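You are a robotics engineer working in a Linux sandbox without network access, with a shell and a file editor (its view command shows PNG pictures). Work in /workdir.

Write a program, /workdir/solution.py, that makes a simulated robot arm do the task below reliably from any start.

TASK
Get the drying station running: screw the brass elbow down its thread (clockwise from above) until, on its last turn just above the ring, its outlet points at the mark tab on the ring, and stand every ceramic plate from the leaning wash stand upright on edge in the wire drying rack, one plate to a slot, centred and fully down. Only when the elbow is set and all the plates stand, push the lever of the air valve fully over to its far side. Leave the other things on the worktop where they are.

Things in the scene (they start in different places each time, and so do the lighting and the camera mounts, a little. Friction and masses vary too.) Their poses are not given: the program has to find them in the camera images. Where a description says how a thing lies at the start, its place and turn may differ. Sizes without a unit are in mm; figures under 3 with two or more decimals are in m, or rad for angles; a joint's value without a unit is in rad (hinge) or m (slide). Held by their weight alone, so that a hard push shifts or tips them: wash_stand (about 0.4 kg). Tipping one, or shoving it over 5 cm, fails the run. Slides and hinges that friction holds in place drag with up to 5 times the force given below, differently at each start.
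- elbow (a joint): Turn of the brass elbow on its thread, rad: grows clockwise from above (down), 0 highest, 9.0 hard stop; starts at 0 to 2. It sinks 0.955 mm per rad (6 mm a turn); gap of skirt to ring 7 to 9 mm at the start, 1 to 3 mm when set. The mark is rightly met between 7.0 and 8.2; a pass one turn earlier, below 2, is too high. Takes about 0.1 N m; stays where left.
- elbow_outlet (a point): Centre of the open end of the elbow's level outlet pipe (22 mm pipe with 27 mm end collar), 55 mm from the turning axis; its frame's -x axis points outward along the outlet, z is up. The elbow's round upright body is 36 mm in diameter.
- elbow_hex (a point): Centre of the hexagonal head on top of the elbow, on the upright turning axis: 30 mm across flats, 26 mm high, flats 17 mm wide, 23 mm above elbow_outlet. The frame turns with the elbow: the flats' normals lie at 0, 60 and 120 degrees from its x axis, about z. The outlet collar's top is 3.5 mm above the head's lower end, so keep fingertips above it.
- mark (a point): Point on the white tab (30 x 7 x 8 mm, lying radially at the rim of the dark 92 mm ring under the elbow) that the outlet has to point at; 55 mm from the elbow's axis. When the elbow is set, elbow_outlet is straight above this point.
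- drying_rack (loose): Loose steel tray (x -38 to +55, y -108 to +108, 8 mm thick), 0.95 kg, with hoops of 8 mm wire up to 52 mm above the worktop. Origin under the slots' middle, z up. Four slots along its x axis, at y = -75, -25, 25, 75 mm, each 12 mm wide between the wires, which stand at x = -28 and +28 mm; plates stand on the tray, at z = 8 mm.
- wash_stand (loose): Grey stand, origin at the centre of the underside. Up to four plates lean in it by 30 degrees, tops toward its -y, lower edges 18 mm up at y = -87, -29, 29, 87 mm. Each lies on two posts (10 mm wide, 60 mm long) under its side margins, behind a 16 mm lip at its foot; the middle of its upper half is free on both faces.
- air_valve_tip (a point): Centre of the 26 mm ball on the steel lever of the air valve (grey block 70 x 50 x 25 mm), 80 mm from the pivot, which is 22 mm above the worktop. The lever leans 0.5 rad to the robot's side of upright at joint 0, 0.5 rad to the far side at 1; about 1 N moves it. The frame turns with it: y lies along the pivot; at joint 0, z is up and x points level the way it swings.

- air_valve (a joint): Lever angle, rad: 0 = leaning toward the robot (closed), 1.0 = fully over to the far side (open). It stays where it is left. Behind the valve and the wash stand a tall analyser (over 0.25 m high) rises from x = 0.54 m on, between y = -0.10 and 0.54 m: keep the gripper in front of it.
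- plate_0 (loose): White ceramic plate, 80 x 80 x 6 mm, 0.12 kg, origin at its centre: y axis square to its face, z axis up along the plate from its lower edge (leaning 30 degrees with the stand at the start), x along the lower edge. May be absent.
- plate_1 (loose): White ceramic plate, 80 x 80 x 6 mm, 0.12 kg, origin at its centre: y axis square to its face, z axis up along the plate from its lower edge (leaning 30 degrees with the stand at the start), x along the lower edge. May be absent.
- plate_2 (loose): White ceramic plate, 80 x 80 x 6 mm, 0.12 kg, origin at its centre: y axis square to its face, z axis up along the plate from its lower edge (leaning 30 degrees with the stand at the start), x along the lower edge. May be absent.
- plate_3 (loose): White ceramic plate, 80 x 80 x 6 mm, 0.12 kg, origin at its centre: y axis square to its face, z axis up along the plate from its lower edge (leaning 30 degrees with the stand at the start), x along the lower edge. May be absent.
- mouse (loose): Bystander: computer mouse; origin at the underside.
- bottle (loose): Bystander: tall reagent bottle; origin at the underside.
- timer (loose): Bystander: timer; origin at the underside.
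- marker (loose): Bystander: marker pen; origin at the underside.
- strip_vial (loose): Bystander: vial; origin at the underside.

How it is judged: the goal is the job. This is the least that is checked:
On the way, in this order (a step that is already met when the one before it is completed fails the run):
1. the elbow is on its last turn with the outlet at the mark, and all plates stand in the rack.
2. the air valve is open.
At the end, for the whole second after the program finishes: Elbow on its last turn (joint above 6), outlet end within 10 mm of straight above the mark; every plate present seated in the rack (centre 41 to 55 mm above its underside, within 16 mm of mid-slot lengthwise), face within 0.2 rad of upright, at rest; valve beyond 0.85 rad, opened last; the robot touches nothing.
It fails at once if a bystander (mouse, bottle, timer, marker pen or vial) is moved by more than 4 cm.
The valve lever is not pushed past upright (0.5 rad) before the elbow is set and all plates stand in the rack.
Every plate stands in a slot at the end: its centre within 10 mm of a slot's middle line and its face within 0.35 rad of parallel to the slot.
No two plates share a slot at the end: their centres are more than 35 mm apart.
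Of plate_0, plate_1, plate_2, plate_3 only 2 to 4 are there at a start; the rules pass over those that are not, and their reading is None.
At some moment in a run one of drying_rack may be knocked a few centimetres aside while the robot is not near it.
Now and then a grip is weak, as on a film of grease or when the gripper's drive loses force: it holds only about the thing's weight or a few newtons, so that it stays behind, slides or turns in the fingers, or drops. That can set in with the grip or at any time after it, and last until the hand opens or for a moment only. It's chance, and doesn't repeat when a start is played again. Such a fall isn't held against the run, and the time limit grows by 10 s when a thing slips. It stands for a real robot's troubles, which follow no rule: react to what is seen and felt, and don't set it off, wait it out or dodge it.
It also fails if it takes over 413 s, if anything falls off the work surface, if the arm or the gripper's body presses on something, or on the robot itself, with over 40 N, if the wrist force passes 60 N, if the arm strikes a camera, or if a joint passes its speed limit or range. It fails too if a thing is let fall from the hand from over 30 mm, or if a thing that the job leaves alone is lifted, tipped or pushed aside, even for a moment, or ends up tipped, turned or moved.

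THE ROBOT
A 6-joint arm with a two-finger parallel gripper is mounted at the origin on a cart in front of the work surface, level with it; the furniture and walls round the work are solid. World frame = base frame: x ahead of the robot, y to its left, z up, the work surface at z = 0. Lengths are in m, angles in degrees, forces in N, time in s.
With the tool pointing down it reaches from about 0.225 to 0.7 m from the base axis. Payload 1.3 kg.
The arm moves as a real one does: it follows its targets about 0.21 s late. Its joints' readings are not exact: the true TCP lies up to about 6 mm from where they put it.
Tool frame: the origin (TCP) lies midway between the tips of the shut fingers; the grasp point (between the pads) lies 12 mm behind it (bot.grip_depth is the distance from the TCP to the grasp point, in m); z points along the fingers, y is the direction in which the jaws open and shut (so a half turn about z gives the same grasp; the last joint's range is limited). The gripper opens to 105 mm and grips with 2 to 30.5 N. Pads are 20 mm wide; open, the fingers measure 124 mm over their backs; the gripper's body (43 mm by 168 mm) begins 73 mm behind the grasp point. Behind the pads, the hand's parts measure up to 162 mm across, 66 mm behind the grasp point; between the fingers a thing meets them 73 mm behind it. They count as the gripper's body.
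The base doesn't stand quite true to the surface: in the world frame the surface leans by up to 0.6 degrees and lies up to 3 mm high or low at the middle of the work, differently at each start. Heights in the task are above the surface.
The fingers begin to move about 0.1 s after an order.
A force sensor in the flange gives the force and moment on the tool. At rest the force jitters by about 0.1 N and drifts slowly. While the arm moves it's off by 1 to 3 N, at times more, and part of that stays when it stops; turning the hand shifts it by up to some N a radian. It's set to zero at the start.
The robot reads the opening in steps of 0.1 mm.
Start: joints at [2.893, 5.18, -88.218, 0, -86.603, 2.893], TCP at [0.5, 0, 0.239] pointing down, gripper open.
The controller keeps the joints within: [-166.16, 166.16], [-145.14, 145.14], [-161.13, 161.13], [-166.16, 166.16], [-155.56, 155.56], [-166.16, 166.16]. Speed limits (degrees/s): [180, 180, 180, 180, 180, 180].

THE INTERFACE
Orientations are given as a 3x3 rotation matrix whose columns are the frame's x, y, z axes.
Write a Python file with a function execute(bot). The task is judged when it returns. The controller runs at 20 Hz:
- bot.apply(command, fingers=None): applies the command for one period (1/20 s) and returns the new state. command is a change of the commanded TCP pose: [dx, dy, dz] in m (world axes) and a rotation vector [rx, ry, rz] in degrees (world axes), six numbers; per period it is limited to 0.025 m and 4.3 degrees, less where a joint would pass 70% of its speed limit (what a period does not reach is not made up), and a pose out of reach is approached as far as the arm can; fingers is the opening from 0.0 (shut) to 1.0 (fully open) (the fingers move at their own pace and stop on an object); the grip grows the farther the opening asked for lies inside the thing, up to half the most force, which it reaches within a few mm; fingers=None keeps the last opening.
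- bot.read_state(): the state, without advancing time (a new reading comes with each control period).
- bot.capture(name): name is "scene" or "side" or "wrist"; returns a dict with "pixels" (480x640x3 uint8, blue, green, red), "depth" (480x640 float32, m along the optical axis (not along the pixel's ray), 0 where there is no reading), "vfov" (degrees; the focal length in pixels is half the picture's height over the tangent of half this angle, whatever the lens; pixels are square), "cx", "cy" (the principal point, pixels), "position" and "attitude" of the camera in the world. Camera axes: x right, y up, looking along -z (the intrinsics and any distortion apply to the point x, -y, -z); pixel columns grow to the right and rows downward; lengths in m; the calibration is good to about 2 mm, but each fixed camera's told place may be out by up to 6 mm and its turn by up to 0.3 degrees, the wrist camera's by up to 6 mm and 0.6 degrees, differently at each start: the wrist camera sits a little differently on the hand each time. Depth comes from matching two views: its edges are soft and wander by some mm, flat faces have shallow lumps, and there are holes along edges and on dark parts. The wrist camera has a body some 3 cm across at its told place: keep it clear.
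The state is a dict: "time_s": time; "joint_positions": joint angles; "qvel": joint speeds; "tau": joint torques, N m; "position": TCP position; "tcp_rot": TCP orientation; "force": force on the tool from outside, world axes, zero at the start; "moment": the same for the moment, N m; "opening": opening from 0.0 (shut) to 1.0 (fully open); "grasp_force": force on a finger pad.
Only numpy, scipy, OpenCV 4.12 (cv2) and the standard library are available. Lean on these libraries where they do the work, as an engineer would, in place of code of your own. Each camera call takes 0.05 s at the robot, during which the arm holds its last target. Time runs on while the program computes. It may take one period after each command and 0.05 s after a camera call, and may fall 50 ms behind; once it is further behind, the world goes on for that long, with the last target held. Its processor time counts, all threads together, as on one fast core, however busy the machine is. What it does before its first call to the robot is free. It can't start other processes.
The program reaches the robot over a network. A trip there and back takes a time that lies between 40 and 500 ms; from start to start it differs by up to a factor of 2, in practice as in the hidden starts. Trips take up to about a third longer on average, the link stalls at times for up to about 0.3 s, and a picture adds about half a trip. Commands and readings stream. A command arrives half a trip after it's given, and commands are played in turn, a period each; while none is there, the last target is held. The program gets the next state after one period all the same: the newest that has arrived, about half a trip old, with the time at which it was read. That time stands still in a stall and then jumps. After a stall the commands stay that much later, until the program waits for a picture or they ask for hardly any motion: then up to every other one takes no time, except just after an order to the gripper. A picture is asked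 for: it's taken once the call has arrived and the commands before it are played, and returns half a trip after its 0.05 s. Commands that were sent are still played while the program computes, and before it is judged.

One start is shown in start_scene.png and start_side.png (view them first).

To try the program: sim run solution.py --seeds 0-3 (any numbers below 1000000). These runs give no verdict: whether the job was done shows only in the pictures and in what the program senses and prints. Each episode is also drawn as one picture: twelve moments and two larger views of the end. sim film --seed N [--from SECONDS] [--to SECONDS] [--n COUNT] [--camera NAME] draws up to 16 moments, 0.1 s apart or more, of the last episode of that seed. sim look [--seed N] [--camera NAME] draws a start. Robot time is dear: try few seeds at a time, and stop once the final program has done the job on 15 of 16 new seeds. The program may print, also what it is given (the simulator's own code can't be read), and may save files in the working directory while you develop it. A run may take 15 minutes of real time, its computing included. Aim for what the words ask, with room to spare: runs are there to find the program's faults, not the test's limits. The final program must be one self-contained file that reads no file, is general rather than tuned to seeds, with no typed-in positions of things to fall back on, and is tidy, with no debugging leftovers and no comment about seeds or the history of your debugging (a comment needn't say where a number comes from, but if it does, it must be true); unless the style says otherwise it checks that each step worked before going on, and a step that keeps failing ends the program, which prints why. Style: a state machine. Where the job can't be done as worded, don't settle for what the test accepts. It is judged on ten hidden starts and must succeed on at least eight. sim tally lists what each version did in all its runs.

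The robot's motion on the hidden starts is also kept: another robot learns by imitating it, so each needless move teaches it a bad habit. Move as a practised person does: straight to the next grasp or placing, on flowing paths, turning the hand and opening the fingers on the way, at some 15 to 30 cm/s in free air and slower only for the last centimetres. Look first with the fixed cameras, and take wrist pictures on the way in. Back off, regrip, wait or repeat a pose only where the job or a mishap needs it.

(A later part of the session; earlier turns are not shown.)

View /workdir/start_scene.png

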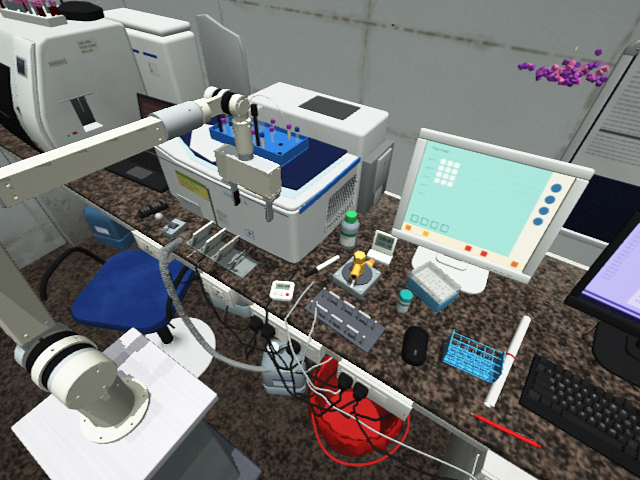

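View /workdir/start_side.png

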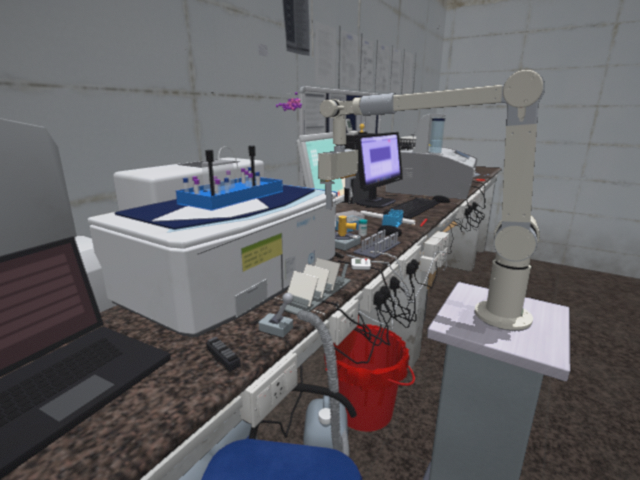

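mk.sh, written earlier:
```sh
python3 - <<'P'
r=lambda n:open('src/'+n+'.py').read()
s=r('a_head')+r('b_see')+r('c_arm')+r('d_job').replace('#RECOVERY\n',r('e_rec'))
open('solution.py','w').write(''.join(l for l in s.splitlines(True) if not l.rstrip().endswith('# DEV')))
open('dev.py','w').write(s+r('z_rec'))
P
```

```bash
cd /workdir && sh mk.sh; wc -l src/*; cat src/a_head.py src/b_see.py
```

```bash
cd /workdir && cat src/c_arm.py src/e_rec.py src/z_rec.py mk.sh
```

```bash
cd /workdir && cat src/d_job.py
```

```text
   95 src/a_head.py
  406 src/b_see.py
  107 src/c_arm.py
  429 src/d_job.py
   91 src/e_rec.py
   41 src/z_rec.py
 1169 total
"""Drying station: rack the plates, screw the elbow to its mark, open the air valve.

The fixed cameras give rough places; a wrist picture on the way in gives the exact
one. `Job` is the state machine, `Arm` streams blended paths, and the `find_*`
functions measure things in a `View`. Lengths are in m and angles in degrees.
"""
import itertools
from collections import Counter, namedtuple

import cv2
import numpy as np
from scipy import ndimage
from scipy.optimize import least_squares
from scipy.spatial import ConvexHull
from scipy.spatial.transform import Rotation

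cv2.setNumThreads(1)

# The robot.
PERIOD = 0.05
START = (0.5, 0.0, 0.239)
FULL_OPENING = 0.105
PAD_HALF_WIDTH = 0.009
PAD_DEPTH = (0.0005, 0.0023)       # the pad's black block, outward from the jaw's gap
PAD_LENGTH = (-0.0457, -0.0014)    # the same along the tool's z
EDGE_BLUR = 0.002                  # how much of an edge the depth picture rounds off

# The things.
ANALYSER_FRONT = 0.54
ANALYSER_SPAN = (-0.10, 0.54)
PLATE_SIZE = 0.080
PLATE_THICKNESS = 0.006
STAND_LEAN = 30.0
SLOTS = (-0.075, -0.025, 0.025, 0.075)
SLOT_WIDTH = 0.012
TRAY_TOP = 0.008
WIRE_RADIUS = 0.004
WIRE_TOP = 0.052
WIRE_X = 0.028
HEX_FLATS = 0.030
HEX_TOP_TO_OUTLET = 0.036
THREAD_LEAD = 0.006 / 360
LEAST_TURN, MOST_TURN = np.degrees([7.0 - 2.0, 8.2])
BALL_RADIUS = 0.013
LEVER_LENGTH = 0.080
LEVER_SWING = np.degrees(0.5)
VALVE_BLOCK = (0.070, 0.050, 0.025)
PIVOT_HEIGHT = 0.022

UP = np.array([0.0, 0.0, 1.0])


def turned(yaw, roll=0.0, lean=0.0):
    """Frame turned about z, tipped toward its -y by `roll`, then toward its -x by `lean`."""
    return Rotation.from_euler("ZXY", [yaw, roll, -lean], degrees=True).as_matrix()


def hand_rotation(angles):
    """Tool frame for (yaw, roll, lean); all zero points straight down."""
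    return turned(*angles) * [1, -1, -1]


def heading(yaw):
    return turned(yaw)[:, 0]


def bearing(vectors):
    return np.degrees(np.arctan2(vectors[..., 1], vectors[..., 0]))


def wrap(angle, period=360.0):
    return (angle + period / 2) % period - period / 2


def level_distance(points, centre):
    return np.hypot(points[..., 0] - centre[0], points[..., 1] - centre[1])


def between(values, low, high):
    return (values > low) & (values < high)


def middle(values, trim=1.0):
    return np.percentile(values, [trim, 100 - trim], axis=0).mean(axis=0)


def principal_axes(points):
    """As columns, from the least spread to the most."""
    return np.linalg.eigh(np.cov(points.T))[1]


def thinned(points, most):
    return points[::len(points) // most + 1]


# ---------------------------------------------------------------------- seeing

Plate = namedtuple("Plate", "top yaw roll")            # top: middle of the upper edge
Rack = namedtuple("Rack", "origin yaw")
Elbow = namedtuple("Elbow", "top outlet")              # top of the head; the outlet's bearing
Valve = namedtuple("Valve", "pivot yaw angle")         # angle from upright, + is open


def focal_length(picture):
    return picture["depth"].shape[0] / 2 / np.tan(np.radians(picture["vfov"]) / 2)


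class View:
    """One picture as world points, with their colours and heights above the worktop."""

    def __init__(self, picture, shift=(0.0, 0.0, 0.0), stride=1):
        self.origin = picture["position"] + picture["attitude"] @ shift
        self.attitude = picture["attitude"]
        self.focal = focal_length(picture) / stride
        self.centre = np.array([picture["cx"], picture["cy"]]) / stride
        self.depth = np.ascontiguousarray(cv2.medianBlur(picture["depth"], 3)[::stride, ::stride])
        rows, columns = np.nonzero(between(self.depth, 0.05, 1.7))
        rays = np.column_stack([columns - self.centre[0], self.centre[1] - rows, np.full(len(rows), -self.focal)])
        points = (rays * self.depth[rows, columns, None] / self.focal) @ self.attitude.T + self.origin
        keep = between(points[:, 2], -0.03, 0.32) & between(points[:, 0], 0.25, 0.85)
        self.points, self.pixels = points[keep], (rows[keep], columns[keep])
        self.colours = picture["pixels"][::stride, ::stride][self.pixels].astype("f4")
        self.plane = self._fit_worktop()
        self.height = self.points[:, 2] - self.floor(self.points)

    def _fit_worktop(self):
        low = (abs(self.points[:, 2]) < 0.02) & (abs(self.points[:, 1]) < 0.6)
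        points = thinned(self.points[low & self.brown()], 3000)
        if len(points) < 50:
            return np.zeros(3)
        terms = np.column_stack([points[:, :2], np.ones(len(points))])
        plane = np.array([0.0, 0.0, np.median(points[:, 2])])
        for band in (0.008, 0.005, 0.003, 0.002):
            near = abs(terms @ plane - points[:, 2]) < band
            plane = np.linalg.lstsq(terms[near], points[near, 2], rcond=None)[0]
        return plane

    def floor(self, points):
        """The worktop's z under the points."""
        return points[..., 0] * self.plane[0] + points[..., 1] * self.plane[1] + self.plane[2]

    def brown(self):
        return self.colours[:, 2] > 1.17 * self.colours[:, 0]

    def brass(self):
        blue, green, red = self.colours.T
        return (red > 1.7 * blue) & (green > 1.4 * blue) & (red > 60)

    def band(self, low, high):
        return between(self.height, low, high)

    def facing(self):
        """Points on a surface turned to the camera, not smeared down a step in depth."""
        step = cv2.morphologyEx(self.depth, cv2.MORPH_GRADIENT, np.ones((3, 3)))
        return (step * self.focal < 9 * self.depth)[self.pixels]

    def seen_through(self, points):
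        """Height of what the camera sees on its way through each point; NaN if nothing."""
        local = (points - self.origin) @ self.attitude
        columns, rows = (self.centre + self.focal * local[:, :2] * [-1, 1] / local[:, 2:]).T
        image = np.full(self.depth.shape, np.nan)
        image[self.pixels] = self.height
        return ndimage.map_coordinates(image, [rows, columns], order=0, cval=np.nan)

    def solid(self, chosen, width):
        """The chosen points without the thin fringes that soft depth edges leave."""
        image = np.zeros(self.depth.shape, "u1")
        image[self.pixels] = chosen
        image = cv2.morphologyEx(cv2.medianBlur(image, 3), cv2.MORPH_OPEN, np.ones((width, width)))
        return chosen & (image[self.pixels] > 0)

    def before_analyser(self):
        return ((self.points[:, 0] < ANALYSER_FRONT - 0.012)
                & between(self.points[:, 1], *ANALYSER_SPAN))


def clusters(points, cell, least):
    """Groups of points that touch in a top-down grid, largest first."""
    if len(points) < least:
        return []
    index = ((points[:, :2] - points[:, :2].min(axis=0)) / cell).astype(int)
    grid = np.zeros(index.max(axis=0) + 1, bool)
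    grid[index[:, 0], index[:, 1]] = True
    labels = ndimage.label(grid, np.ones((3, 3)))[0][index[:, 0], index[:, 1]]
    sizes = np.bincount(labels)
    return [points[labels == k] for k in np.argsort(-sizes) if sizes[k] >= least]


def match_from_above(layers, template, size, centre, span, yaws, cell):
    """Best (xy, yaw, score) of a model, laid over top-down maps of several point sets.

    `template(x, y)` gives, per point set, its reward at each place of the model's frame.
    """
    half = int(size / cell)
    reach = half + int(span / cell)
    maps = np.zeros((2 * reach + 1, 2 * reach + 1, len(layers)), "f4")
    for k, points in enumerate(layers):
        index = np.rint((points[:, :2] - centre[:2]) / cell).astype(int) + reach
        index = index[((index >= 0) & (index <= 2 * reach)).all(axis=1)]
        maps[index[:, 0], index[:, 1], k] = 1
    grid = np.moveaxis(np.mgrid[-half:half + 1, -half:half + 1], 0, -1) * cell
    best = (None, None, -np.inf)
    for yaw in yaws:
        local = grid @ turned(yaw)[:2, :2]
        rewards = np.dstack(template(local[..., 0], local[..., 1])).astype("f4")
        _, score, _, (column, row) = cv2.minMaxLoc(cv2.matchTemplate(maps, rewards, cv2.TM_CCORR))
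        if score > best[2]:
            best = (centre[:2] + (np.array([row, column]) + half - reach) * cell, yaw, score)
    return best[0], best[1], best[2] * cell ** 2


def find_mount_shift(picture, state):
    """How far the wrist camera sits from its told place (camera axes), from the pads' outlines."""
    grey = cv2.GaussianBlur(picture["pixels"].astype("f4").mean(axis=2), (0, 0), 1.2)
    focal = focal_length(picture)
    gap = state["opening"] * FULL_OPENING
    pads = []
    for side in (-1, 1):
        corners = itertools.product((-PAD_HALF_WIDTH, PAD_HALF_WIDTH),
                                    side * (gap / 2 + np.array(PAD_DEPTH)), PAD_LENGTH)
        world = np.array(list(corners)) @ state["tcp_rot"].T + state["position"]
        pads.append((world - picture["position"]) @ picture["attitude"])

    def project(points):
        return [picture["cx"], picture["cy"]] + focal * points[:, :2] * [-1, 1] / points[:, 2:]

    close = cv2.dilate(between(picture["depth"], 0, 0.18).astype("u1"), np.ones((15, 15)))
    outlines = []
    for pad in pads:
        zone = cv2.fillConvexPoly(np.zeros_like(close), cv2.convexHull(project(pad).astype("i4")), 1)
        zone = (cv2.dilate(zone, np.ones((81, 81))) & close) > 0
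        if not zone.any():
            return None
        dark = (zone & (grey < np.percentile(grey[zone], 10) + 16)).astype("u1")
        dark = cv2.morphologyEx(dark, cv2.MORPH_OPEN, np.ones((7, 7)))
        found = cv2.findContours(dark, cv2.RETR_EXTERNAL, cv2.CHAIN_APPROX_NONE)[0]
        if not found:
            return None
        outline = max(found, key=cv2.contourArea)[::3, 0]
        outlines.append(outline[outline[:, 1] < grey.shape[0] - 14])

    def misfit(shift):
        edges = [ConvexHull(project(pad - shift)).equations for pad in pads]
        return np.concatenate([(o @ e[:, :2].T + e[:, 2]).max(axis=1) for o, e in zip(outlines, edges)])

    fit = least_squares(misfit, np.zeros(3), loss="soft_l1", x_scale=0.001)
    return fit.x if np.median(abs(fit.fun)) < 2 and np.linalg.norm(fit.x) < 0.01 else None


def locate_plates_and_ball(views):
    """Rough tops of the outermost plates in the wash stand, and of the valve's ball beyond them."""
    points = np.vstack([v.points[v.band(0.072, 0.115) & v.before_analyser()] for v in views])
    wide, narrow = [], []
    for group in clusters(points, 0.006, 12):
        (wide if np.ptp(np.percentile(group[:, 0], [5, 95])) > 0.04 else narrow).append(group)
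    if not wide:
        return None, None
    x, y, z = np.vstack(wide).T
    first = min(np.percentile(group[:, 1], 5) for group in wide)
    last = max(np.percentile(group[:, 1], 95) for group in wide)
    ends = [np.array([middle(x, 3), np.median(y[abs(y - end) < 0.03]), np.percentile(z, 90)]) for end in (first, last)]
    balls = [group for group in narrow if np.median(group[:, 1]) > last + 0.04]
    return ends, np.median(balls[0], axis=0) if balls else None


def find_leaning_plates(view, ball):
    """The plates in the wash stand, from their upper edges, each with the length that shows."""
    tops = view.points[view.band(0.079, 0.098) & view.before_analyser() & view.facing()
                       & (level_distance(view.points, ball) > 0.05)]
    found = []
    for edge in sorted(clusters(tops, 0.002, 40), key=lambda group: -np.ptp(group[:, 0])):
        whole = np.ptp(edge[:, 0]) > 0.06
        yaw = wrap(bearing(principal_axes(edge[:, :2])[:, 1]), 180) if whole or not found else found[0][0].yaw
        frame = turned(yaw, STAND_LEAN)
        x, y, z = (edge @ frame).T
        along = middle(x, 0.5) if whole else x.max() + EDGE_BLUR - PLATE_SIZE / 2
        top = frame @ [along, middle(y, 4), np.percentile(z, 80)]
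        steps = [(top - other.top) @ frame for other, _ in found]
        in_row = all(abs(step[0]) < 0.03 and abs(step[1]) > 0.02 for step in steps)
        if in_row and abs(yaw) < 40 and y.std() < 0.004 and between(np.ptp(x), 0.008, 0.095):
            found.append((Plate(top, yaw, STAND_LEAN), np.ptp(x)))
    return found


def find_fallen_plates(view):
    """Centre and axes (two edges, upward normal) of each plate that shows its face."""
    chosen = (view.facing() & view.band(0.003, 0.11) & ~view.brown() & (view.colours[:, 2] > 0.97 * view.colours[:, 0])
              & ((view.points[:, 0] < ANALYSER_FRONT - 0.003) | (view.points[:, 1] < ANALYSER_SPAN[0] - 0.01)))
    points, plates = view.points[chosen], []
    untried = np.ones(len(points), bool)
    for _ in range(40):
        if untried.sum() < 100:
            break
        seed = points[untried][untried.sum() // 2]
        reach = np.linalg.norm(points - seed, axis=1)
        face = points[reach < 0.008]
        untried &= reach > 0.012
        for radius in (0.02, 0.05, 0.12):
            if len(face) < 20:
                break
            centre, normal = face.mean(axis=0), principal_axes(face)[:, 0]
            flat = (abs((points - centre) @ normal) < 0.0015) & (reach < radius)
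            face = points[flat]
        else:
            frame = Rotation.align_vectors([normal * np.sign(normal[2])], [UP])[0].as_matrix()
            for patch in clusters((face - centre) @ frame, 0.002, 500)[:1]:
                xy, sides, angle = cv2.minAreaRect((patch[:, :2] * 1000).astype("f4"))
                area = len(np.unique((patch[:, :2] // 0.004), axis=0)) * 0.004 ** 2
                untried &= ~flat
                if np.allclose(sides, PLATE_SIZE * 1000, atol=8) and area > 0.6 * PLATE_SIZE ** 2:
                    centre = centre + frame @ [xy[0] / 1000, xy[1] / 1000, -PLATE_THICKNESS / 2]
                    plates.append((centre, frame @ turned(angle)))
    return plates


def find_held_face(view, position, frame):
    """For a plate held by its sides: the middle of its upper edge in `frame`, and its swing."""
    local = (view.points[view.facing()] - position) @ frame
    face = local[(abs(local[:, 1]) < 0.025) & (np.hypot(local[:, 0], local[:, 2]) < 0.085)][:, ::2]
    if len(face) < 200:
        return None
    on = np.ones(len(face), bool)
    for reach in (0.004, 0.002, 0.0015):
        centre, down = face[on].mean(axis=0), principal_axes(face[on])[:, 1]
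        down = down * np.sign(down @ centre)
        outward = np.array([-down[1], down[0]])
        on = abs((face - centre) @ outward) < reach
    upper_end = np.percentile((face[on] - centre) @ down, 0.3) - EDGE_BLUR / 2
    x, z = centre + down * upper_end - outward * PLATE_THICKNESS / 2
    return np.array([x, 0, z]), np.degrees(np.arctan2(down[0], -down[1]))


def rack_template(x, y):
    """Rewards for wire, tray and worktop points."""
    tray = between(x, -0.038, 0.055) & (abs(y) < 0.108)
    rows = (abs(abs(x) - WIRE_X) < 0.007) & (abs(y) < 0.091)
    gaps = abs(abs(abs(y) - 0.05) - 0.025) < 0.005
    return 3.0 * (rows & ~gaps) - 1.0 * (tray & ~rows), 1.0 * tray, -2.0 * tray


def locate_rack(view, centre, span, yaws, cell):
    grey = ~view.brown()
    layers = [view.points[grey & view.band(0.026, 0.058)], view.points[grey & view.band(0.002, 0.016)],
              view.points[~grey & view.band(-0.01, 0.005)]]
    xy, yaw, score = match_from_above(layers, rack_template, 0.125, centre, span, yaws, cell)
    return Rack(np.append(xy, view.floor(xy)), yaw) if score > 0.004 else None


def find_rack(view, expected, filled):
    """The rack, even if knocked aside, and whether an open slot pinned it down exactly."""
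    rack = locate_rack(view, expected.origin, 0.07, expected.yaw + np.arange(-16, 17, 4), 0.003)
    if rack is None:
        return None, False
    origin, yaw = rack
    tops = view.points[view.band(WIRE_TOP - 0.005, WIRE_TOP + 0.004) & view.facing()]
    for reach in (0.010, 0.006):
        x, y, _ = ((tops - origin) @ turned(yaw)).T
        off = x - np.sign(x) * WIRE_X
        wire = (abs(off) < reach) & (abs(y) < 0.092)
        if wire.sum() < 100:
            return None, False
        slope, shift = np.polyfit(y[wire], off[wire], 1)
        origin, yaw = origin + heading(yaw) * shift, yaw - np.degrees(slope)

    # Along each row of wires, a slot begins and ends where the camera's view drops into it.
    along = np.arange(-0.1, 0.1, 0.0005)
    open_slots = np.delete(SLOTS, filled)
    shifts = {-1: [], 1: []}
    for row in (-WIRE_X, WIRE_X):
        line = np.column_stack([np.full_like(along, row), along, np.full_like(along, 0.045)])
        seen = view.seen_through(line @ turned(yaw).T + origin)
        usable = np.isfinite(seen) & ~ndimage.binary_dilation(seen > WIRE_TOP + 0.005, iterations=7)
        y, wire = along[usable], (seen[usable] > 0.041).astype(int)
        for k in np.flatnonzero(np.diff(wire).astype(bool) & (np.diff(y) < 0.003)):
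            side = wire[k + 1] - wire[k]
            shifts[side] += [s for s in y[k:k + 2].mean() - open_slots - side * SLOT_WIDTH / 2 if abs(s) < 0.011]
    ends = [np.median(found) for found in shifts.values() if found]
    if ends:
        origin = origin + heading(yaw + 90) * np.mean(ends)
    return Rack(np.append(origin[:2], view.floor(origin)), yaw), len(ends) == 2 and np.ptp(ends) < 0.006


def find_held_edge(view, position, frame):
    """Middle of a held plate's upper edge in `frame` about the TCP, and the edge's slope."""
    local = (view.points[view.facing()] - position) @ frame
    x, _, z = local[(abs(local[:, 1]) < 0.002) & between(local[:, 0], 0.006, 0.07)
                    & between(local[:, 2], -0.03, 0.06)].T
    if len(x) < 40:
        return None
    line = np.array([0.0, np.median(z)])
    for reach in (0.008, 0.003, 0.0015, 0.0015):
        on = abs(np.polyval(line, x) - z) < reach
        if on.sum() < 20:
            return None
        line = np.polyfit(x[on], z[on], 1)
    end = np.percentile(x[on], 99.5) + EDGE_BLUR
    slope = np.degrees(np.arctan(line[0]))
    return np.array([end, 0, np.polyval(line, end)]) - turned(0, 0, slope)[:, 0] * PLATE_SIZE / 2, slope


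def find_racked_plates(view, rack, elbow_top):
    """By slot, the middle of the upper edge of its plate, relative to where it belongs."""
    chosen = (view.band(0.07, 0.135) & view.facing() & ~view.brass()
              & (level_distance(view.points, elbow_top) > 0.056))
    points = (view.points[chosen] - rack.origin) @ turned(rack.yaw)
    offsets = {}
    for slot, y in enumerate(SLOTS):
        local = points - [0, y, TRAY_TOP + PLATE_SIZE]
        for upper in clusters(local[(abs(local[:, 0]) < 0.07) & (abs(local[:, 1]) < 0.018)], 0.002, 100)[:1]:
            level = np.percentile(upper[:, 2], 80)
            edge = upper[upper[:, 2] > level - 0.004]
            far_end = np.percentile(edge[:, 0], 99.5) + EDGE_BLUR
            offsets[slot] = np.array([far_end - PLATE_SIZE / 2, middle(edge[:, 1], 5), level])
    return offsets


def locate_elbow(view):
    """Rough top of the elbow's head."""
    groups = clusters(view.points[view.brass() & view.band(0.06, 0.135)
                                  & (level_distance(view.points, (0, 0)) < 0.78)
                                  & (view.points[:, 1] < ANALYSER_SPAN[0])], 0.006, 40)
    if not groups:
        return None
    level = np.percentile(groups[0][:, 2], 97)
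    return np.append(np.median(groups[0][groups[0][:, 2] > level - 0.008, :2], axis=0), level)


def find_elbow(view, expected):
    """The elbow, from the flat top of its head and a cylinder fitted to its outlet."""
    points, brass = view.points, view.brass()
    head = (level_distance(points, expected) < 0.04) & (abs(points[:, 2] - expected[2]) < 0.02)
    if (head & brass).sum() < 100:
        return None
    level = np.percentile(points[head & brass, 2], 80)
    face = clusters(points[head & (abs(points[:, 2] - level) < 0.0025)], 0.002, 100)
    if not face:
        return None
    area = cv2.moments(cv2.convexHull((face[0][:, :2] * 1000).astype("f4")))
    if not 600 < area["m00"] < 1150:
        return None
    top = np.array([area["m10"] / area["m00"] / 1000, area["m01"] / area["m00"] / 1000,
                    np.median(face[0][:, 2])])

    local = points - (top - UP * HEX_TOP_TO_OUTLET)
    radius = level_distance(local, (0, 0))
    pipe = thinned(local[brass & between(radius, 0.024, 0.052) & between(local[:, 2], -0.004, 0.018)], 800)
    if len(pipe) < 60:
        return None

    def misfit(guess):
        x, y, z = (pipe @ turned(guess[0])).T
        return np.hypot(y, z - guess[1]) - np.where(x > 0.043, 0.0135, 0.011)

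    outlet = least_squares(misfit, [bearing(np.median(pipe, axis=0)), 0.0], loss="soft_l1",
                           f_scale=0.001, x_scale=[1, 0.001], xtol=1e-4, ftol=1e-4).x[0]
    return Elbow(top, outlet)


def find_mark(view, axis):
    """A point on the middle line of the tab, which stands just proud of the ring."""
    radius = level_distance(view.points, axis)
    grey = ~view.brass() & ~view.brown()
    ring = grey & view.band(0.02, 0.06) & between(radius, 0.024, 0.044)
    if ring.sum() < 100:
        return None
    level = np.median(view.height[ring])
    tab = grey & view.band(level + 0.0016, level + 0.0048) & between(radius, 0.028, 0.075)
    for group in clusters(view.points[view.solid(tab, 5)], 0.0015, 100):
        frame = turned(bearing(group.mean(axis=0) - axis))
        if between(np.ptp(group @ frame[:, 1]), 0.0035, 0.011):
            return frame @ middle(group @ frame, 3)
    return None


def find_valve(view, expected_ball):
    near = level_distance(view.points, expected_ball) < 0.04
    groups = clusters(view.points[near & view.band(0.085, 0.118)], 0.002, 80)
    if not groups:
        return None
    cap = thinned(groups[0], 500)
    ball = least_squares(lambda c: np.linalg.norm(cap - c, axis=1) - BALL_RADIUS,
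                         np.median(cap, axis=0) - 0.008 * UP, loss="soft_l1", f_scale=0.001).x
    length, width, height = VALVE_BLOCK

    def template(x, y):
        block = (abs(x) < length / 2) & (abs(y) < width / 2)
        rim = (abs(x) < length / 2 + 0.006) & (abs(y) < width / 2 + 0.006) & ~block
        return 1.0 * block - rim, -1.0 * block

    layers = [view.points[view.band(height - 0.004, height + 0.004) & ~view.brown()],
              view.points[view.band(-0.01, 0.008)]]
    xy, yaw, _ = match_from_above(layers, template, 0.052, ball, 0.05, np.arange(-36, 37, 6), 0.002)
    xy, yaw, score = match_from_above(layers, template, 0.052, xy, 0.005, yaw + np.arange(-5, 6), 0.001)
    pivot = np.append(xy, view.floor(xy) + PIVOT_HEIGHT)
    ahead, aside, above = (ball - pivot) @ turned(yaw)
    if abs(aside) > 0.008 or abs(np.hypot(ahead, above) - LEVER_LENGTH) > 0.008:
        return None
    pivot += turned(yaw)[:, 1] * aside / 2
    return Valve(pivot, yaw, np.degrees(np.arctan2(ahead, above)))
```

```text
# ---------------------------------------------------------------------- moving

FAST, BRISK, SLOW, CREEP = 0.26, 0.16, 0.07, 0.025     # m/s
TURN_RATE = 78.0                                       # degrees/s
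FIRM_GRIP = 9.0                                        # N
BLEND = np.hanning(9)[1:-1] / np.hanning(9).sum()

# angles: (yaw, roll, lean); gap: the opening to take on the way there, None to keep it.
Waypoint = namedtuple("Waypoint", "position angles speed gap", defaults=(FAST, None))


class Arm:
    """Streams paths to the robot and keeps track of the commanded pose."""

    def __init__(self, bot):
        self.bot = bot
        self.state = bot.read_state()
        self.position = np.array(START)
        self.angles = np.zeros(3)
        self.mount_shift = np.zeros(3)
        self.mount = None

    @property
    def gap(self):
        return self.state["opening"] * FULL_OPENING

    @property
    def rotation(self):
        return hand_rotation(self.angles)

    def step(self, position, angles, gap=None):
        turn = Rotation.from_matrix(hand_rotation(angles) @ self.rotation.T).as_rotvec(degrees=True)
        fingers = None if gap is None else gap / FULL_OPENING
        self.state = self.bot.apply(np.concatenate([position - self.position, turn]), fingers)
        self.position, self.angles = np.array(position), np.array(angles)

    def follow(self, *waypoints, stop_if=None):
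        """Runs through the waypoints with rounded corners; False if `stop_if` cut it short."""
        poses = np.array([[*self.position, *self.angles]] + [[*w.position, *w.angles] for w in waypoints])
        legs = np.diff(poses, axis=0)
        durations = np.maximum(np.linalg.norm(legs[:, :3], axis=1) / [w.speed for w in waypoints],
                               np.linalg.norm(legs[:, 3:], axis=1) / TURN_RATE)
        knots = np.append(0, np.cumsum(durations + 1e-6))
        times = np.arange(2 - len(BLEND), np.ceil(knots[-1] / PERIOD) + len(BLEND)) * PERIOD
        path = np.column_stack([np.convolve(np.interp(times, knots, column), BLEND, "valid")
                                for column in poses.T])
        delay = len(BLEND) // 2 * PERIOD
        for k, pose in enumerate(path):
            leg = np.clip(np.searchsorted(knots, k * PERIOD - delay) - 1, 0, len(waypoints) - 1)
            self.step(pose[:3], pose[3:], waypoints[leg].gap)
            if stop_if and stop_if():
                return False
        return True

    def hold(self, seconds, gap=None, until=None):
        """Keeps the pose for a while; True as soon as `until` holds."""
        for _ in range(round(seconds / PERIOD)):
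            self.step(self.position, self.angles, gap)
            if until and until():
                return True
        return False

    def arrived(self):
        return np.linalg.norm(self.state["position"] - self.position) < 0.004

    def pushed(self, limit):
        """A test for the force having changed by more than `limit` from what it is now."""
        before = self.state["force"].copy()
        return lambda: np.linalg.norm(self.state["force"] - before) > limit

    def grip(self, width):
        """Shuts the fingers; True if they have something of that width between them."""
        self.hold(0.1)
        self.hold(2.0, 0.0, until=lambda: self.gap < width + 0.001)
        if self.weak():
            self.hold(0.3, until=lambda: not self.weak())
        return self.holds(width)

    def release(self, gap):
        self.hold(0.25, gap)

    def holds(self, width):
        return abs(self.gap - width) < 0.002

    def weak(self):
        return self.state["grasp_force"] < FIRM_GRIP

    def calibrate(self):
        """Finds the wrist camera's place on the resting hand; False if the pads don't show."""
        picture, state = self.bot.capture("wrist"), self.bot.read_state()
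        self.mount_shift = find_mount_shift(picture, state)
        if self.mount_shift is None:
            return False
        lens = picture["position"] + picture["attitude"] @ self.mount_shift
        self.mount = (picture["attitude"].T @ (state["position"] - lens), picture["attitude"].T @ state["tcp_rot"])
        return True

    def look(self, stride=1):
        picture = self.bot.capture("wrist")
        self.state = self.bot.read_state()
        return View(picture, self.mount_shift, stride)

    def pose_in(self, view):
        """The TCP's position and rotation when a wrist picture was taken."""
        return view.origin + view.attitude @ self.mount[0], view.attitude @ self.mount[1]


    # ----- a fallen plate

    def search_plate(self):
        """Looks down on the strip from the stand to the rack, starting where the plate was lost."""
        places = np.linspace(self.rack.origin[1], self.ball[1] - 0.15, 4)
        first = self.rack.origin[1] if self.lost_at is None else self.lost_at[1] - 0.03
        for y in [first, *places[np.argsort(abs(places - first))]]:
            self.travel(Waypoint(np.array([ANALYSER_FRONT - 0.12, y, 0.19]), (0.0, 0.0, 20.0), FAST, 0.0))
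            view = self.arm.look(2)
            leaning = [plate for plate, shown in find_leaning_plates(view, self.ball) if shown > 0.06]
            known = [plate.top for plate in self.waiting]
            strays = [plate for plate in leaning if all(level_distance(plate.top, top) > 0.03 for top in known)]
            if strays:
                self.waiting = sorted(self.waiting + strays, key=lambda plate: plate.top[1])
                return self.approach_plate
            centres = [p.top - turned(p.yaw, p.roll) @ UP * PLATE_SIZE / 2 for p in self.waiting]
            centres += [self.rack.origin + turned(self.rack.yaw) @ [0, SLOTS[k], 0.048] for k in self.filled]
            for centre, axes in find_fallen_plates(view):
                print("fallen", centre, axes[:, 2], bearing(axes[:, 0]))  # DEV
                if all(np.linalg.norm(centre - other) > 0.02 for other in centres):
                    self.lost_at = centre + [0, 0.03, 0]
                    return self.plan_pick(view, centre, axes)
        return self.retry(self.check_rack, "cannot find the fallen plate", most=2)

    def plan_pick(self, view, centre, axes):
        """Chooses the grip on a fallen plate that has the most room."""
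        outside = (abs((view.points - centre) @ axes) > [0.043, 0.043, 0.006]).any(axis=1)
        clutter = view.points[outside & view.facing() & view.band(0.002, 0.125)]
        options = []
        for quarter in range(4):
            ahead, across, normal = (axes @ turned(90 * quarter)).T
            yaw, roll = wrap(bearing(across) - 90), np.degrees(np.arcsin(across[2]))
            if between(yaw, -125, 110) and ahead[2] < 0.45:
                corner = centre - ahead * SIDE_GRIP_OFFSET - normal * PLATE_THICKNESS * 0.6
                for lean in (LEAN, 15.0, 0.0):
                    tip = corner + turned(yaw, roll, lean)[:, 0] * FINGER_HALF_WIDTH * lean / LEAN
                    grip = Waypoint(tip, (yaw, roll, lean), CREEP / 2, SIDE_GAP)
                    awkward = abs(roll) + abs(yaw) / 10 + 30 * ahead[2]
                    options.append((crowding(grip, clutter) + awkward, grip, None))
            if ahead[2] > 0.6:
                yaw = wrap(bearing(across), 180)
                side = normal * np.sign(normal @ heading(yaw + 90))
                plate = Plate(centre + ahead * PLATE_SIZE / 2, yaw, np.degrees(np.arcsin(side[2])))
                grip = Waypoint(plate.top + turned(plate.yaw, plate.roll) @ PLATE_GRIP,
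                                (plate.yaw, plate.roll, LEAN), SLOW, PLATE_GAP)
                options.append((crowding(grip, clutter), grip, plate))
        print([(np.round(c), np.round(g.angles), p is not None) for c, g, p in options if c < 1e9])  # DEV
        cost, self.pick, plate = min(options, key=lambda option: option[0], default=(np.inf, None, None))
        if not np.isfinite(cost):
            raise Failure("the fallen plate lies where the hand cannot grip it")
        if plate is None:
            return self.grip_sides
        self.plate = plate
        self.arm.follow(self.at_plate([-0.02, 0, 0.06], FAST, PLATE_GAP))
        return self.reach_plate

    def grip_sides(self):
        """Grips a lying plate by two sides, close to one end."""
        arm, pick = self.arm, self.pick
        above = pick._replace(position=pick.position + turned(*pick.angles) @ UP * 0.05, speed=BRISK)
        high = above._replace(position=np.append(above.position[:2], 0.15), speed=FAST)
        arm.follow(high, above)
        arm.hold(1.0, until=arm.arrived)
        touching = arm.pushed(5)
        if not arm.follow(pick, stop_if=touching):
            arm.follow(pick._replace(position=arm.state["position"] + 0.001 * UP, speed=BRISK))
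        arm.hold(0.5, PLATE_SIZE + 0.003)
        if arm.grip(PLATE_SIZE):
            return self.swing_plate
        arm.release(SIDE_GAP)
        self.route = [above, high]
        return self.retry(self.search_plate, "missed the fallen plate")

    def swing_plate(self):
        """Lifts the plate in a light grip, so that it swings down between the pads."""
        arm, (position, (yaw, _, _), _, _) = self.arm, self.pick
        arm.hold(0.5, PLATE_SIZE - LIGHT_SQUEEZE)
        arm.follow(Waypoint(position + 0.04 * UP, self.pick.angles, SLOW),
                   Waypoint(np.append(position[:2], 0.16), (yaw, 0.0, LEAN), SLOW))
        arm.hold(0.6)
        print("light", arm.gap, arm.state["grasp_force"])  # DEV
        if not arm.grip(PLATE_SIZE):
            return self.lose_plate()
        self.hold = BY_SIDES
        self.measure_hold(arm.look(2))
        print(self.hold)  # DEV
        self.choose_slot()
        clear = np.array([ANALYSER_FRONT - 0.11, min(position[1], ANALYSER_SPAN[0] - 0.08), 0.2])
        self.route = [Waypoint(clear, (np.clip(yaw, -90, 0), 0.0, 10.0), BRISK)]
        return self.carry_plate


DROP = None
FAULT = None


_execute = execute
def execute(bot):
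    import pickle, builtins, traceback
    np.set_printoptions(precision=4, suppress=True, linewidth=200, legacy='1.25')
    log, pics, txt = [], [], []
    dr = []; fired = {}
    key = lambda: int(abs(pics[0][2]['position'][0]) * 1e6)
    class B:
        grip_depth = bot.grip_depth
        def read_state(s): return bot.read_state()
        def apply(s, c, f=None):
            if DROP is not None and log:
                l = log[-1][2]
                if not dr and l['grasp_force'] > 9 and l['opening'] < .1 and l['position'][1] < DROP[key() % len(DROP)]: dr.append(len(log))
                if dr and len(log) - dr[0] < 3: f = .12
                elif dr and len(log) - dr[0] == 3: f = 0.
            if FAULT and log:
                l = log[-1][2]; cur = [t for j, t in txt if ' s  ' in t][-1].split()[-1]; since = len(log) - [j for j, t in txt if ' s  ' in t][-1]
                for name, at, fing, n in FAULT:
                    if cur == name and since == at and (name, at) not in fired: fired[name, at] = len(log)
                    if (name, at) in fired:
                        d = len(log) - fired[name, at]
                        if d < n: f = fing
                        elif d == n and cur == name: f = 0.
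            st = bot.apply(c, f); log.append((np.array(c), f, st)); return st
        def capture(s, n):
            p = bot.capture(n); pics.append((n, len(log), p, bot.read_state())) if len(pics) < 26 else None; return p
    def pr(*a):
        if DROP and dr and ('approach_' in str(a[0]) or 'cannot find' in str(a[-1])): raise Failure('dev stop')
        builtins.print(*a); txt.append((len(log), ' '.join(map(str, a))))
    globals()['print'] = pr
    try: _execute(B())
    except Exception: builtins.print(traceback.format_exc())
    finally:
        builtins.print('key', key()); B().capture('scene')
        pickle.dump((log, pics, txt), open('data/r_%d.pkl' % key(), 'wb'))
python3 - <<'P'
r=lambda n:open('src/'+n+'.py').read()
s=r('a_head')+r('b_see')+r('c_arm')+r('d_job').replace('#RECOVERY\n',r('e_rec'))
open('solution.py','w').write(''.join(l for l in s.splitlines(True) if not l.rstrip().endswith('# DEV')))
open('dev.py','w').write(s+r('z_rec'))
P
```

```text
# ---------------------------------------------------------------------- the job

LEAN = 28.0                                  # keeps the wrist camera off the analyser
PLATE_GRIP = np.array([0.008, 0.0, -0.036])  # TCP from the middle of a plate's upper edge
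PLATE_GAP = 0.028
POST_CLEARANCE = 0.002                       # so that closing lifts a plate off its posts
LOOK_GAP = 0.044
SIDE_GAP = 0.094
SIDE_GRIP_OFFSET = 0.026                     # from a fallen plate's centre toward one end
LIGHT_SQUEEZE = 0.0002                       # gives a grip of about 3 N
HEX_GRIP_DEPTH = 0.015
HEX_GAP = 0.050
HEX_PLAY = 0.7                               # turn lost between the pads and the flats
WRIST_RANGE = 158.0
ARM_OFFSET = 0.0252                          # the hand's sideways offset from the base axis
VALVE_LEAN = 15.0
FINGER_HALF_WIDTH = 0.010
MOST_TRIES = 5
MOST_SLIPS = 10

# How the hand sits on an upright plate: TCP from the middle of the upper edge, the hand's
# yaw and lean, the width between the pads, and the opening that frees the plate.
Hold = namedtuple("Hold", "offset yaw lean width gap")
PINCH = Hold(PLATE_GRIP, 0.0, LEAN, PLATE_THICKNESS, PLATE_GAP)
BY_SIDES = Hold(UP * (SIDE_GRIP_OFFSET - PLATE_SIZE / 2), -90.0, 0.0, PLATE_SIZE, SIDE_GAP)


class Failure(Exception):
    """A step keeps failing."""


def crowding(pose, clutter):
    """How much clutter lies in the hand's room at a pose; infinite at the worktop or analyser."""
    frame = turned(*pose.angles)
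    x, y, z = ((clutter - pose.position) @ frame).T
    fingers = (abs(x) < 0.011) & between(abs(y), pose.gap / 2 - 0.004, pose.gap / 2 + 0.011 + z / 8) & between(z, 0, 0.08)
    body = (abs(x) < 0.024) & (abs(y) < 0.086) & between(z, 0.076, 0.2)
    corners = [*itertools.product((-0.022, 0.022), (-0.084, 0.084), (0.08, 0.15)),
               *itertools.product((0.055, 0.085), (-0.023, 0.007), (0.13, 0.16))]
    x, y, z = (np.array(corners) @ frame.T + pose.position).T
    if (z < 0.012).any() or x.max() > ANALYSER_FRONT - 0.004 and y[x > ANALYSER_FRONT - 0.03].max() > ANALYSER_SPAN[0] - 0.01:
        return np.inf
    return fingers.sum() + 5 * body.sum()


class Job:
    """The state machine: each state is a method that returns the next one."""

    def __init__(self, bot):
        self.bot = bot
        self.arm = Arm(bot)
        self.setbacks = Counter()
        self.route = []             # the way out of the last place, run as part of the next move
        self.obstacles = None
        self.waiting = []           # plates in the wash stand
        self.filled = []            # slots with a plate
        self.plate_count = 0
        self.plate = self.hold = self.slot = self.rack = self.lost_at = self.pick = None
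        self.elbow = self.mark = self.to_turn = None
        self.ball = self.valve = None

    def run(self):
        state = self.survey
        while state:
            print(f"{self.arm.state['time_s']:6.1f} s  {state.__name__}")
            state = state()

    def retry(self, state, reason, most=MOST_TRIES):
        print("          setback:", reason)
        self.setbacks[reason] += 1
        if self.setbacks[reason] >= most:
            raise Failure(reason)
        return state

    def travel(self, *goals, hang=0.0, stop_if=None):
        """Takes the pending way out, passes over what is in the way and runs through `goals`."""
        route, self.route = self.route, []
        start = route[-1] if route else Waypoint(self.arm.position, self.arm.angles)
        return self.arm.follow(*route, *self.over_obstacles(start, goals[0], hang), *goals, stop_if=stop_if)

    def over_obstacles(self, start, end, hang):
        """Waypoints that lift the hand, and `hang` below it, over tall things on the way."""
        way = end.position - start.position
        length = max(np.hypot(*way[:2]), 1e-6)
        along, across, _ = ((self.obstacles - start.position) @ turned(bearing(way))).T
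        level = self.obstacles[:, 2] + hang + 0.02
        blocking = ((abs(across) < 0.06) & between(along, 0, length)
                    & (level > start.position[2] + way[2] * along / length))
        if blocking.sum() < 10:
            return []
        shares = np.clip((np.percentile(along[blocking], [2, 98]) + [-0.05, 0.05]) / length, 0, 1)
        return [Waypoint(np.append((start.position + share * way)[:2], np.percentile(level[blocking], 98)),
                         start.angles + share * np.subtract(end.angles, start.angles), FAST, end.gap)
                for share in shares]

    def survey(self):
        scene, side = View(self.bot.capture("scene")), View(self.bot.capture("side"))
        self.arm.calibrate()
        plates, self.ball = locate_plates_and_ball([scene, side])
        head = locate_elbow(scene)
        beside_analyser = np.array([START[0], ANALYSER_SPAN[0] - 0.2])
        self.rack = locate_rack(scene, beside_analyser, 0.22, np.arange(-35, 36, 5), 0.004)
        for name, found in (("finger pads", self.arm.mount), ("plates", plates), ("valve", self.ball),
                            ("elbow", head), ("rack", self.rack)):
            if found is None:
                return self.retry(self.survey, f"cannot see the {name}")
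        self.waiting = [Plate(top, 0.0, STAND_LEAN) for top in plates]
        self.elbow = Elbow(head, None)
        self.obstacles = scene.points[scene.band(0.06, 0.2) & (scene.points[:, 1] < ANALYSER_SPAN[0] - 0.03)]
        return self.approach_plate

    # ----- plates

    def at_plate(self, offset, speed, gap=None):
        top, yaw, roll = self.plate
        off_posts = np.array([0, POST_CLEARANCE * roll / STAND_LEAN, 0])
        return Waypoint(top + turned(yaw, roll) @ (offset + off_posts), (yaw, roll, LEAN), speed, gap)

    def at_slot(self, offset, speed, gap=None):
        """The hand with the held plate `offset` from its seat."""
        seat = [0, SLOTS[self.slot], TRAY_TOP + PLATE_SIZE] + self.hold.offset
        return Waypoint(self.rack.origin + turned(self.rack.yaw) @ (seat + offset),
                        (self.rack.yaw + self.hold.yaw, 0.0, self.hold.lean), speed, gap)

    def next_plate(self):
        return self.approach_plate if self.waiting else self.check_rack

    def choose_slot(self):
        """The farthest of the slots still needed, so that no plate is carried over another."""
        free = [k for k in range(len(SLOTS)) if k not in self.filled]
        if not free:
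            raise Failure("no free slot for the plate in hand")
        self.slot = free[-min(len(self.waiting) + 1, len(free))]

    def approach_plate(self):
        self.plate = self.waiting[0]
        gap = PLATE_GAP if self.plate_count else LOOK_GAP
        self.travel(self.at_plate([-0.034, 0.002, 0.075], FAST, gap), self.at_plate([-0.026, 0.002, 0.04], BRISK))
        view = self.arm.look()
        found = find_leaning_plates(view, self.ball)
        print([(p.top, round(p.yaw, 1), round(l, 3)) for p, l in found])  # DEV
        self.plate_count = max(self.plate_count, len(self.filled) + len(found))
        found += [(plate, 0.0) for plate in self.waiting[1:]
                  if not view.seen_through(plate.top[None])[0] < 0.1     # behind a finger or out of view
                  and all(level_distance(plate.top, other.top) > 0.04 for other, _ in found)]
        found.sort(key=lambda pair: pair[0].top[1])
        self.waiting = [plate for plate, _ in found]
        if len(self.filled) + len(found) < self.plate_count:
            self.lost_at = self.plate.top
            return self.retry(self.search_plate, "a plate is no longer in the wash stand")
        if not found:
            return self.retry(self.check_rack, "no plate where one was expected")
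        self.plate, shown = found[0]
        if shown < PLATE_SIZE - 0.008:
            return self.retry(self.approach_plate, "the plate is partly hidden")
        return self.reach_plate

    def reach_plate(self):
        if self.arm.follow(self.at_plate([-0.004, 0, 0.008], BRISK, PLATE_GAP),
                           self.at_plate(PLATE_GRIP, SLOW * 1.3), stop_if=self.arm.pushed(10)):
            return self.grip_plate
        return self.leave_plate("the fingers met something at the plate")

    def leave_plate(self, reason):
        self.arm.release(PLATE_GAP)
        self.route = [self.at_plate([0, 0, 0.01], BRISK)]
        return self.retry(self.next_plate(), reason)

    def grip_plate(self):
        if not self.arm.grip(PLATE_THICKNESS):
            return self.leave_plate("missed the plate")
        if self.arm.weak():
            return self.retry(self.regrip_plate, "the grip is weak", most=MOST_SLIPS)
        self.waiting = [plate for plate in self.waiting if plate is not self.plate]
        self.hold = PINCH
        self.choose_slot()
        return self.draw_plate

    def regrip_plate(self):
        self.arm.hold(2.0, 3 * PLATE_THICKNESS, until=lambda: self.arm.gap > 2 * PLATE_THICKNESS)
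        return self.grip_plate

    def over_slot(self):
        return self.at_slot([-0.02, 0.02, 0.098], FAST)

    def draw_plate(self):
        """Draws the plate out along its own plane, clear of the posts, and on to the rack."""
        arm = self.arm
        aside = self.plate.roll / STAND_LEAN
        way_out = [self.at_plate(PLATE_GRIP + [0, 0.0005 * aside, 0.022], SLOW * 1.5),
                   self.at_plate(PLATE_GRIP + [0, 0.013 * aside, 0.102], FAST)]

        def near_its_place(position):
            return level_distance(position, self.plate.top) < 0.075

        def slipping():
            return not arm.holds(PLATE_THICKNESS) or arm.weak() and near_its_place(arm.position)

        self.route = list(way_out)
        if self.travel(self.over_slot(), hang=PLATE_SIZE + PLATE_GRIP[2], stop_if=slipping):
            return self.aim_plate
        print("SLIP", self.arm.position, self.arm.state["position"], self.arm.gap, self.arm.state["grasp_force"])  # DEV
        if self.plate.roll == STAND_LEAN and near_its_place(arm.state["position"]):
            self.waiting.insert(0, self.plate)
            if not arm.holds(PLATE_THICKNESS):
                return self.retry(self.approach_plate, "the plate stayed behind", most=MOST_SLIPS)
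        if not arm.holds(PLATE_THICKNESS):
            return self.lose_plate()
        hardly_moved = arm.position[2] < way_out[0].position[2]
        back = [w._replace(speed=BRISK) for w in way_out[::-1] if w.position[2] < arm.position[2] + 0.003]
        arm.follow(*back, self.at_plate(PLATE_GRIP, SLOW))
        if hardly_moved:
            return self.retry(self.regrip_plate, "the grip is weak", most=MOST_SLIPS)
        arm.hold(0.8, until=arm.arrived)
        return self.leave_plate("the grip went weak, so the plate was put back")

    def lose_plate(self):
        self.lost_at = self.arm.state["position"]
        self.route = [Waypoint(np.append(self.arm.position[:2], max(self.arm.position[2], 0.14)), self.arm.angles)]
        over_rack = level_distance(self.lost_at, self.rack.origin) < 0.12
        return self.retry(self.check_rack if over_rack else self.search_plate, "the plate slipped out")

    def carry_plate(self):
        self.travel(self.over_slot(), hang=PLATE_SIZE + self.hold.offset[2])
        return self.aim_plate

    def measure_hold(self, view):
        """Updates how the plate sits in the fingers, in case it slid or turned."""
        position, rotation = self.arm.pose_in(view)
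        find = find_held_edge if self.hold.width == PLATE_THICKNESS else find_held_face
        found = find(view, position, rotation @ hand_rotation((0, 0, self.hold.lean)).T)
        if found is not None:
            top, slope = found
            self.hold = self.hold._replace(offset=turned(self.hold.yaw, 0, -slope) @ -top, lean=self.hold.lean - slope)

    def aim_plate(self):
        """Measures the slot and the plate's place in the fingers in one picture."""
        view = self.arm.look(2)
        if not self.arm.holds(self.hold.width):
            return self.lose_plate()
        rack, exact = find_rack(view, self.rack, self.filled)
        self.rack = rack or self.rack
        self.measure_hold(view)
        print(rack, exact, self.hold, self.slot, self.arm.state["grasp_force"])  # DEV
        if not exact:
            return self.retry(self.carry_plate, "cannot see the slot clearly")
        return self.seat_plate

    def seat_plate(self):
        arm = self.arm
        pushed = arm.pushed(7)
        entry = self.at_slot([0, 0, 0.080], BRISK)
        seat = self.at_slot([0, 0, 0], CREEP)

        def trouble():
            return not arm.holds(self.hold.width) or pushed() and arm.state["position"][2] > seat.position[2] + 0.008

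        if arm.follow(entry, self.at_slot([0, 0, 0.004], SLOW), seat, stop_if=trouble):
            arm.hold(1.0, until=lambda: arm.arrived() or trouble())
        print(self.arm.state["force"], self.arm.state["position"] - self.arm.position, self.arm.state["grasp_force"])  # DEV
        if not arm.holds(self.hold.width):
            return self.lose_plate()
        if trouble():
            arm.follow(entry)
            return self.retry(self.carry_plate, "the plate did not go into its slot")
        arm.release(self.hold.gap)
        self.filled.append(self.slot)
        self.route = [self.at_slot([0, 0, 0.045], BRISK), self.at_slot([0, 0, 0.078], FAST)]
        return self.next_plate()

    def check_rack(self):
        """Checks that every plate is accounted for and that those in the rack stand well."""
        centre = np.mean([SLOTS[k] for k in self.filled]) if len(self.filled) == self.plate_count > 0 else 0.0
        above = self.rack.origin + turned(self.rack.yaw) @ [-0.005, centre + 0.01, 0.16]
        self.travel(Waypoint(above, (self.rack.yaw, 0.0, LEAN), FAST, HEX_GAP))
        view = self.arm.look()
        self.rack = find_rack(view, self.rack, self.filled)[0] or self.rack
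        offsets = find_racked_plates(view, self.rack, self.elbow.top)
        self.filled = list(offsets)
        self.mark = find_mark(view, self.elbow.top)
        print(self.rack, offsets, self.mark)  # DEV
        for k in self.filled:
            if abs(offsets[k][0]) > 0.012 or offsets[k][2] > 0.004:
                top = [0, SLOTS[k], TRAY_TOP + PLATE_SIZE] + offsets[k]
                self.plate = Plate(self.rack.origin + turned(self.rack.yaw) @ top, self.rack.yaw,
                                   -np.degrees(offsets[k][1] / PLATE_SIZE))
                self.filled.remove(k)
                self.arm.follow(self.at_plate([-0.01, 0, 0.03], FAST, PLATE_GAP))
                return self.retry(self.reach_plate, "a plate does not sit well in its slot")
        if len(self.filled) + len(self.waiting) < self.plate_count:
            return self.retry(self.search_plate, "a plate is missing")
        if self.waiting:
            return self.approach_plate
        if not self.filled:
            raise Failure("found no plate to rack")
        return self.inspect_elbow if self.mark is None else self.approach_hex

#RECOVERY
    # ----- elbow

    def at_hex(self, yaw, rise, speed, gap=None):
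        return Waypoint(self.elbow.top + UP * rise, (yaw, 0.0, 0.0), speed, gap)

    def wrist_yaws(self):
        """The least and greatest yaw of the upright hand over the elbow."""
        top = self.elbow.top
        base = bearing(top) + np.degrees(np.arcsin(ARM_OFFSET / np.hypot(*top[:2])))
        return base - WRIST_RANGE, base + WRIST_RANGE

    def stroke_yaw(self):
        """The nearest yaw that fits the flats and leaves the fewest strokes."""
        low, high = self.wrist_yaws()
        yaws = np.arange(low + (self.elbow.outlet + 30 - low) % 60, high, 60)
        room = yaws - low if self.to_turn > 0 else high - yaws
        strokes = np.ceil(np.maximum(abs(self.to_turn) - room, 0) / ((high - low) // 60 * 60))
        return yaws[np.argmin(1000 * strokes + abs(yaws - self.arm.angles[0]))]

    def measure_elbow(self):
        """Updates the elbow and the clockwise turn still due; False if either is hidden."""
        view = self.arm.look()
        elbow = find_elbow(view, self.elbow.top)
        if elbow is None:
            return False
        self.elbow = elbow
        mark = find_mark(view, elbow.top)
        self.mark = self.mark if mark is None else mark
        if self.mark is None:
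            return False
        expected = (LEAST_TURN + MOST_TURN) / 2 if self.to_turn is None else self.to_turn
        self.to_turn = expected + wrap(elbow.outlet - bearing(self.mark - elbow.top) - expected)
        m = find_mark(view, elbow.top); print(elbow, self.to_turn, bearing(self.mark - elbow.top), m is not None and bearing(m - elbow.top))  # DEV
        return True

    def approach_hex(self):
        self.travel(self.at_hex(self.arm.angles[0], 0.04, FAST, HEX_GAP + 0.015))
        return self.grip_hex if self.measure_elbow() else self.retry(self.inspect_elbow, "the elbow is partly hidden")

    def inspect_elbow(self):
        """Looks under the outlet from the robot's side."""
        self.travel(Waypoint(self.elbow.top + [-0.125, 0, 0.045], (0.0, 0.0, LEAN + 4), FAST, HEX_GAP))
        if not self.measure_elbow():
            return self.retry(self.inspect_elbow, "cannot see the elbow and its mark")
        return self.approach_hex

    def grip_hex(self):
        yaw = self.stroke_yaw()
        above = [self.at_hex(yaw, 0.008, BRISK, HEX_GAP)] if self.arm.position[2] > self.elbow.top[2] else []
        self.arm.follow(*above, self.at_hex(yaw, -HEX_GRIP_DEPTH, SLOW, HEX_GAP))
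        if self.arm.grip(HEX_FLATS) and not self.arm.weak():
            return self.turn_elbow
        self.arm.release(HEX_GAP)
        return self.retry(self.check_elbow, "no firm grip on the elbow's flats")

    def turn_elbow(self):
        arm = self.arm
        start, play = arm.angles[0], np.sign(self.to_turn) * HEX_PLAY
        end = np.clip(start - self.to_turn - play, *self.wrist_yaws())

        def slipping():
            return not arm.holds(HEX_FLATS)

        arm.follow(self.at_hex(end, -HEX_GRIP_DEPTH - THREAD_LEAD * (start - end), SLOW), stop_if=slipping)
        slipped = slipping() or arm.hold(0.25, until=slipping)
        arm.release(HEX_GAP)
        done = start - arm.angles[0] - play
        self.to_turn -= done
        self.elbow = Elbow(self.elbow.top - UP * THREAD_LEAD * done, self.elbow.outlet - done)
        if slipped:
            return self.retry(self.check_elbow, "the fingers slipped on the elbow")
        return self.grip_hex if abs(self.to_turn) > 2 else self.check_elbow

    def check_elbow(self):
        self.arm.follow(self.at_hex(self.arm.angles[0], 0.04, BRISK, HEX_GAP + 0.015))
        if not self.measure_elbow():
            self.arm.follow(self.at_hex(self.arm.angles[0] / 2, 0.05, BRISK))
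            return self.retry(self.check_elbow, "cannot see the outlet")
        if abs(self.to_turn) > 4:
            return self.retry(self.grip_hex, "the outlet is not yet at the mark")
        clear = np.array([ANALYSER_FRONT - 0.125, ANALYSER_SPAN[0] - 0.11, self.arm.position[2]])
        self.route = [Waypoint(clear, (self.arm.angles[0] * 0.6, 0.0, 0.0), FAST, 0.0)]
        return self.approach_valve

    # ----- valve

    def ball_at(self, angle):
        return self.valve.pivot + turned(self.valve.yaw, 0, -angle) @ UP * LEVER_LENGTH

    def at_lever(self, angle, back, rise, speed):
        """The shut fingers' front `back` short of the ball at that lever angle."""
        angles = (self.valve.yaw, 0.0, VALVE_LEAN)
        offset = [-BALL_RADIUS - FINGER_HALF_WIDTH - back, 0, rise - 0.006]
        return Waypoint(self.ball_at(angle) + turned(*angles) @ offset, angles, speed)

    def measure_valve(self):
        valve = find_valve(self.arm.look(2), self.ball)
        print(valve)  # DEV
        self.valve = valve or self.valve
        return valve is not None

    def approach_valve(self):
        self.travel(Waypoint(self.ball + [-0.04, 0, 0.05], (0.0, 0.0, VALVE_LEAN), FAST, 0.0))
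        return self.push_lever if self.measure_valve() else self.retry(self.approach_valve, "cannot see the valve")

    def push_lever(self):
        start = min(self.valve.angle, LEVER_SWING - 5)
        arc = [self.at_lever(angle, 0, 0, SLOW * 1.3) for angle in np.linspace(start, LEVER_SWING - 4, 6)]
        self.arm.follow(self.at_lever(start, 0.014, 0.02, BRISK), self.at_lever(start, 0.009, 0, SLOW * 1.3), *arc,
                        self.at_lever(LEVER_SWING + 0.5, 0, 0, CREEP), stop_if=self.arm.pushed(14))
        self.arm.hold(0.2)
        self.ball = self.ball_at(LEVER_SWING)
        return self.check_valve

    def check_valve(self):
        self.arm.follow(self.at_lever(LEVER_SWING, 0.012, 0.004, BRISK), self.at_lever(LEVER_SWING, 0.035, 0.05, BRISK))
        if not self.measure_valve():
            self.ball = self.ball_at(0.0)
            return self.retry(self.check_valve, "cannot see the lever")
        if self.valve.angle < LEVER_SWING - 4:
            self.arm.follow(self.at_lever(self.valve.angle, 0.02, 0.04, BRISK))
            return self.retry(self.push_lever, "the lever is not fully over")
        return None


def execute(bot):
    try:
        Job(bot).run()
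        print("done: plates racked, elbow set, valve open")
    except Failure as reason:
        print("stopped:", reason)
```

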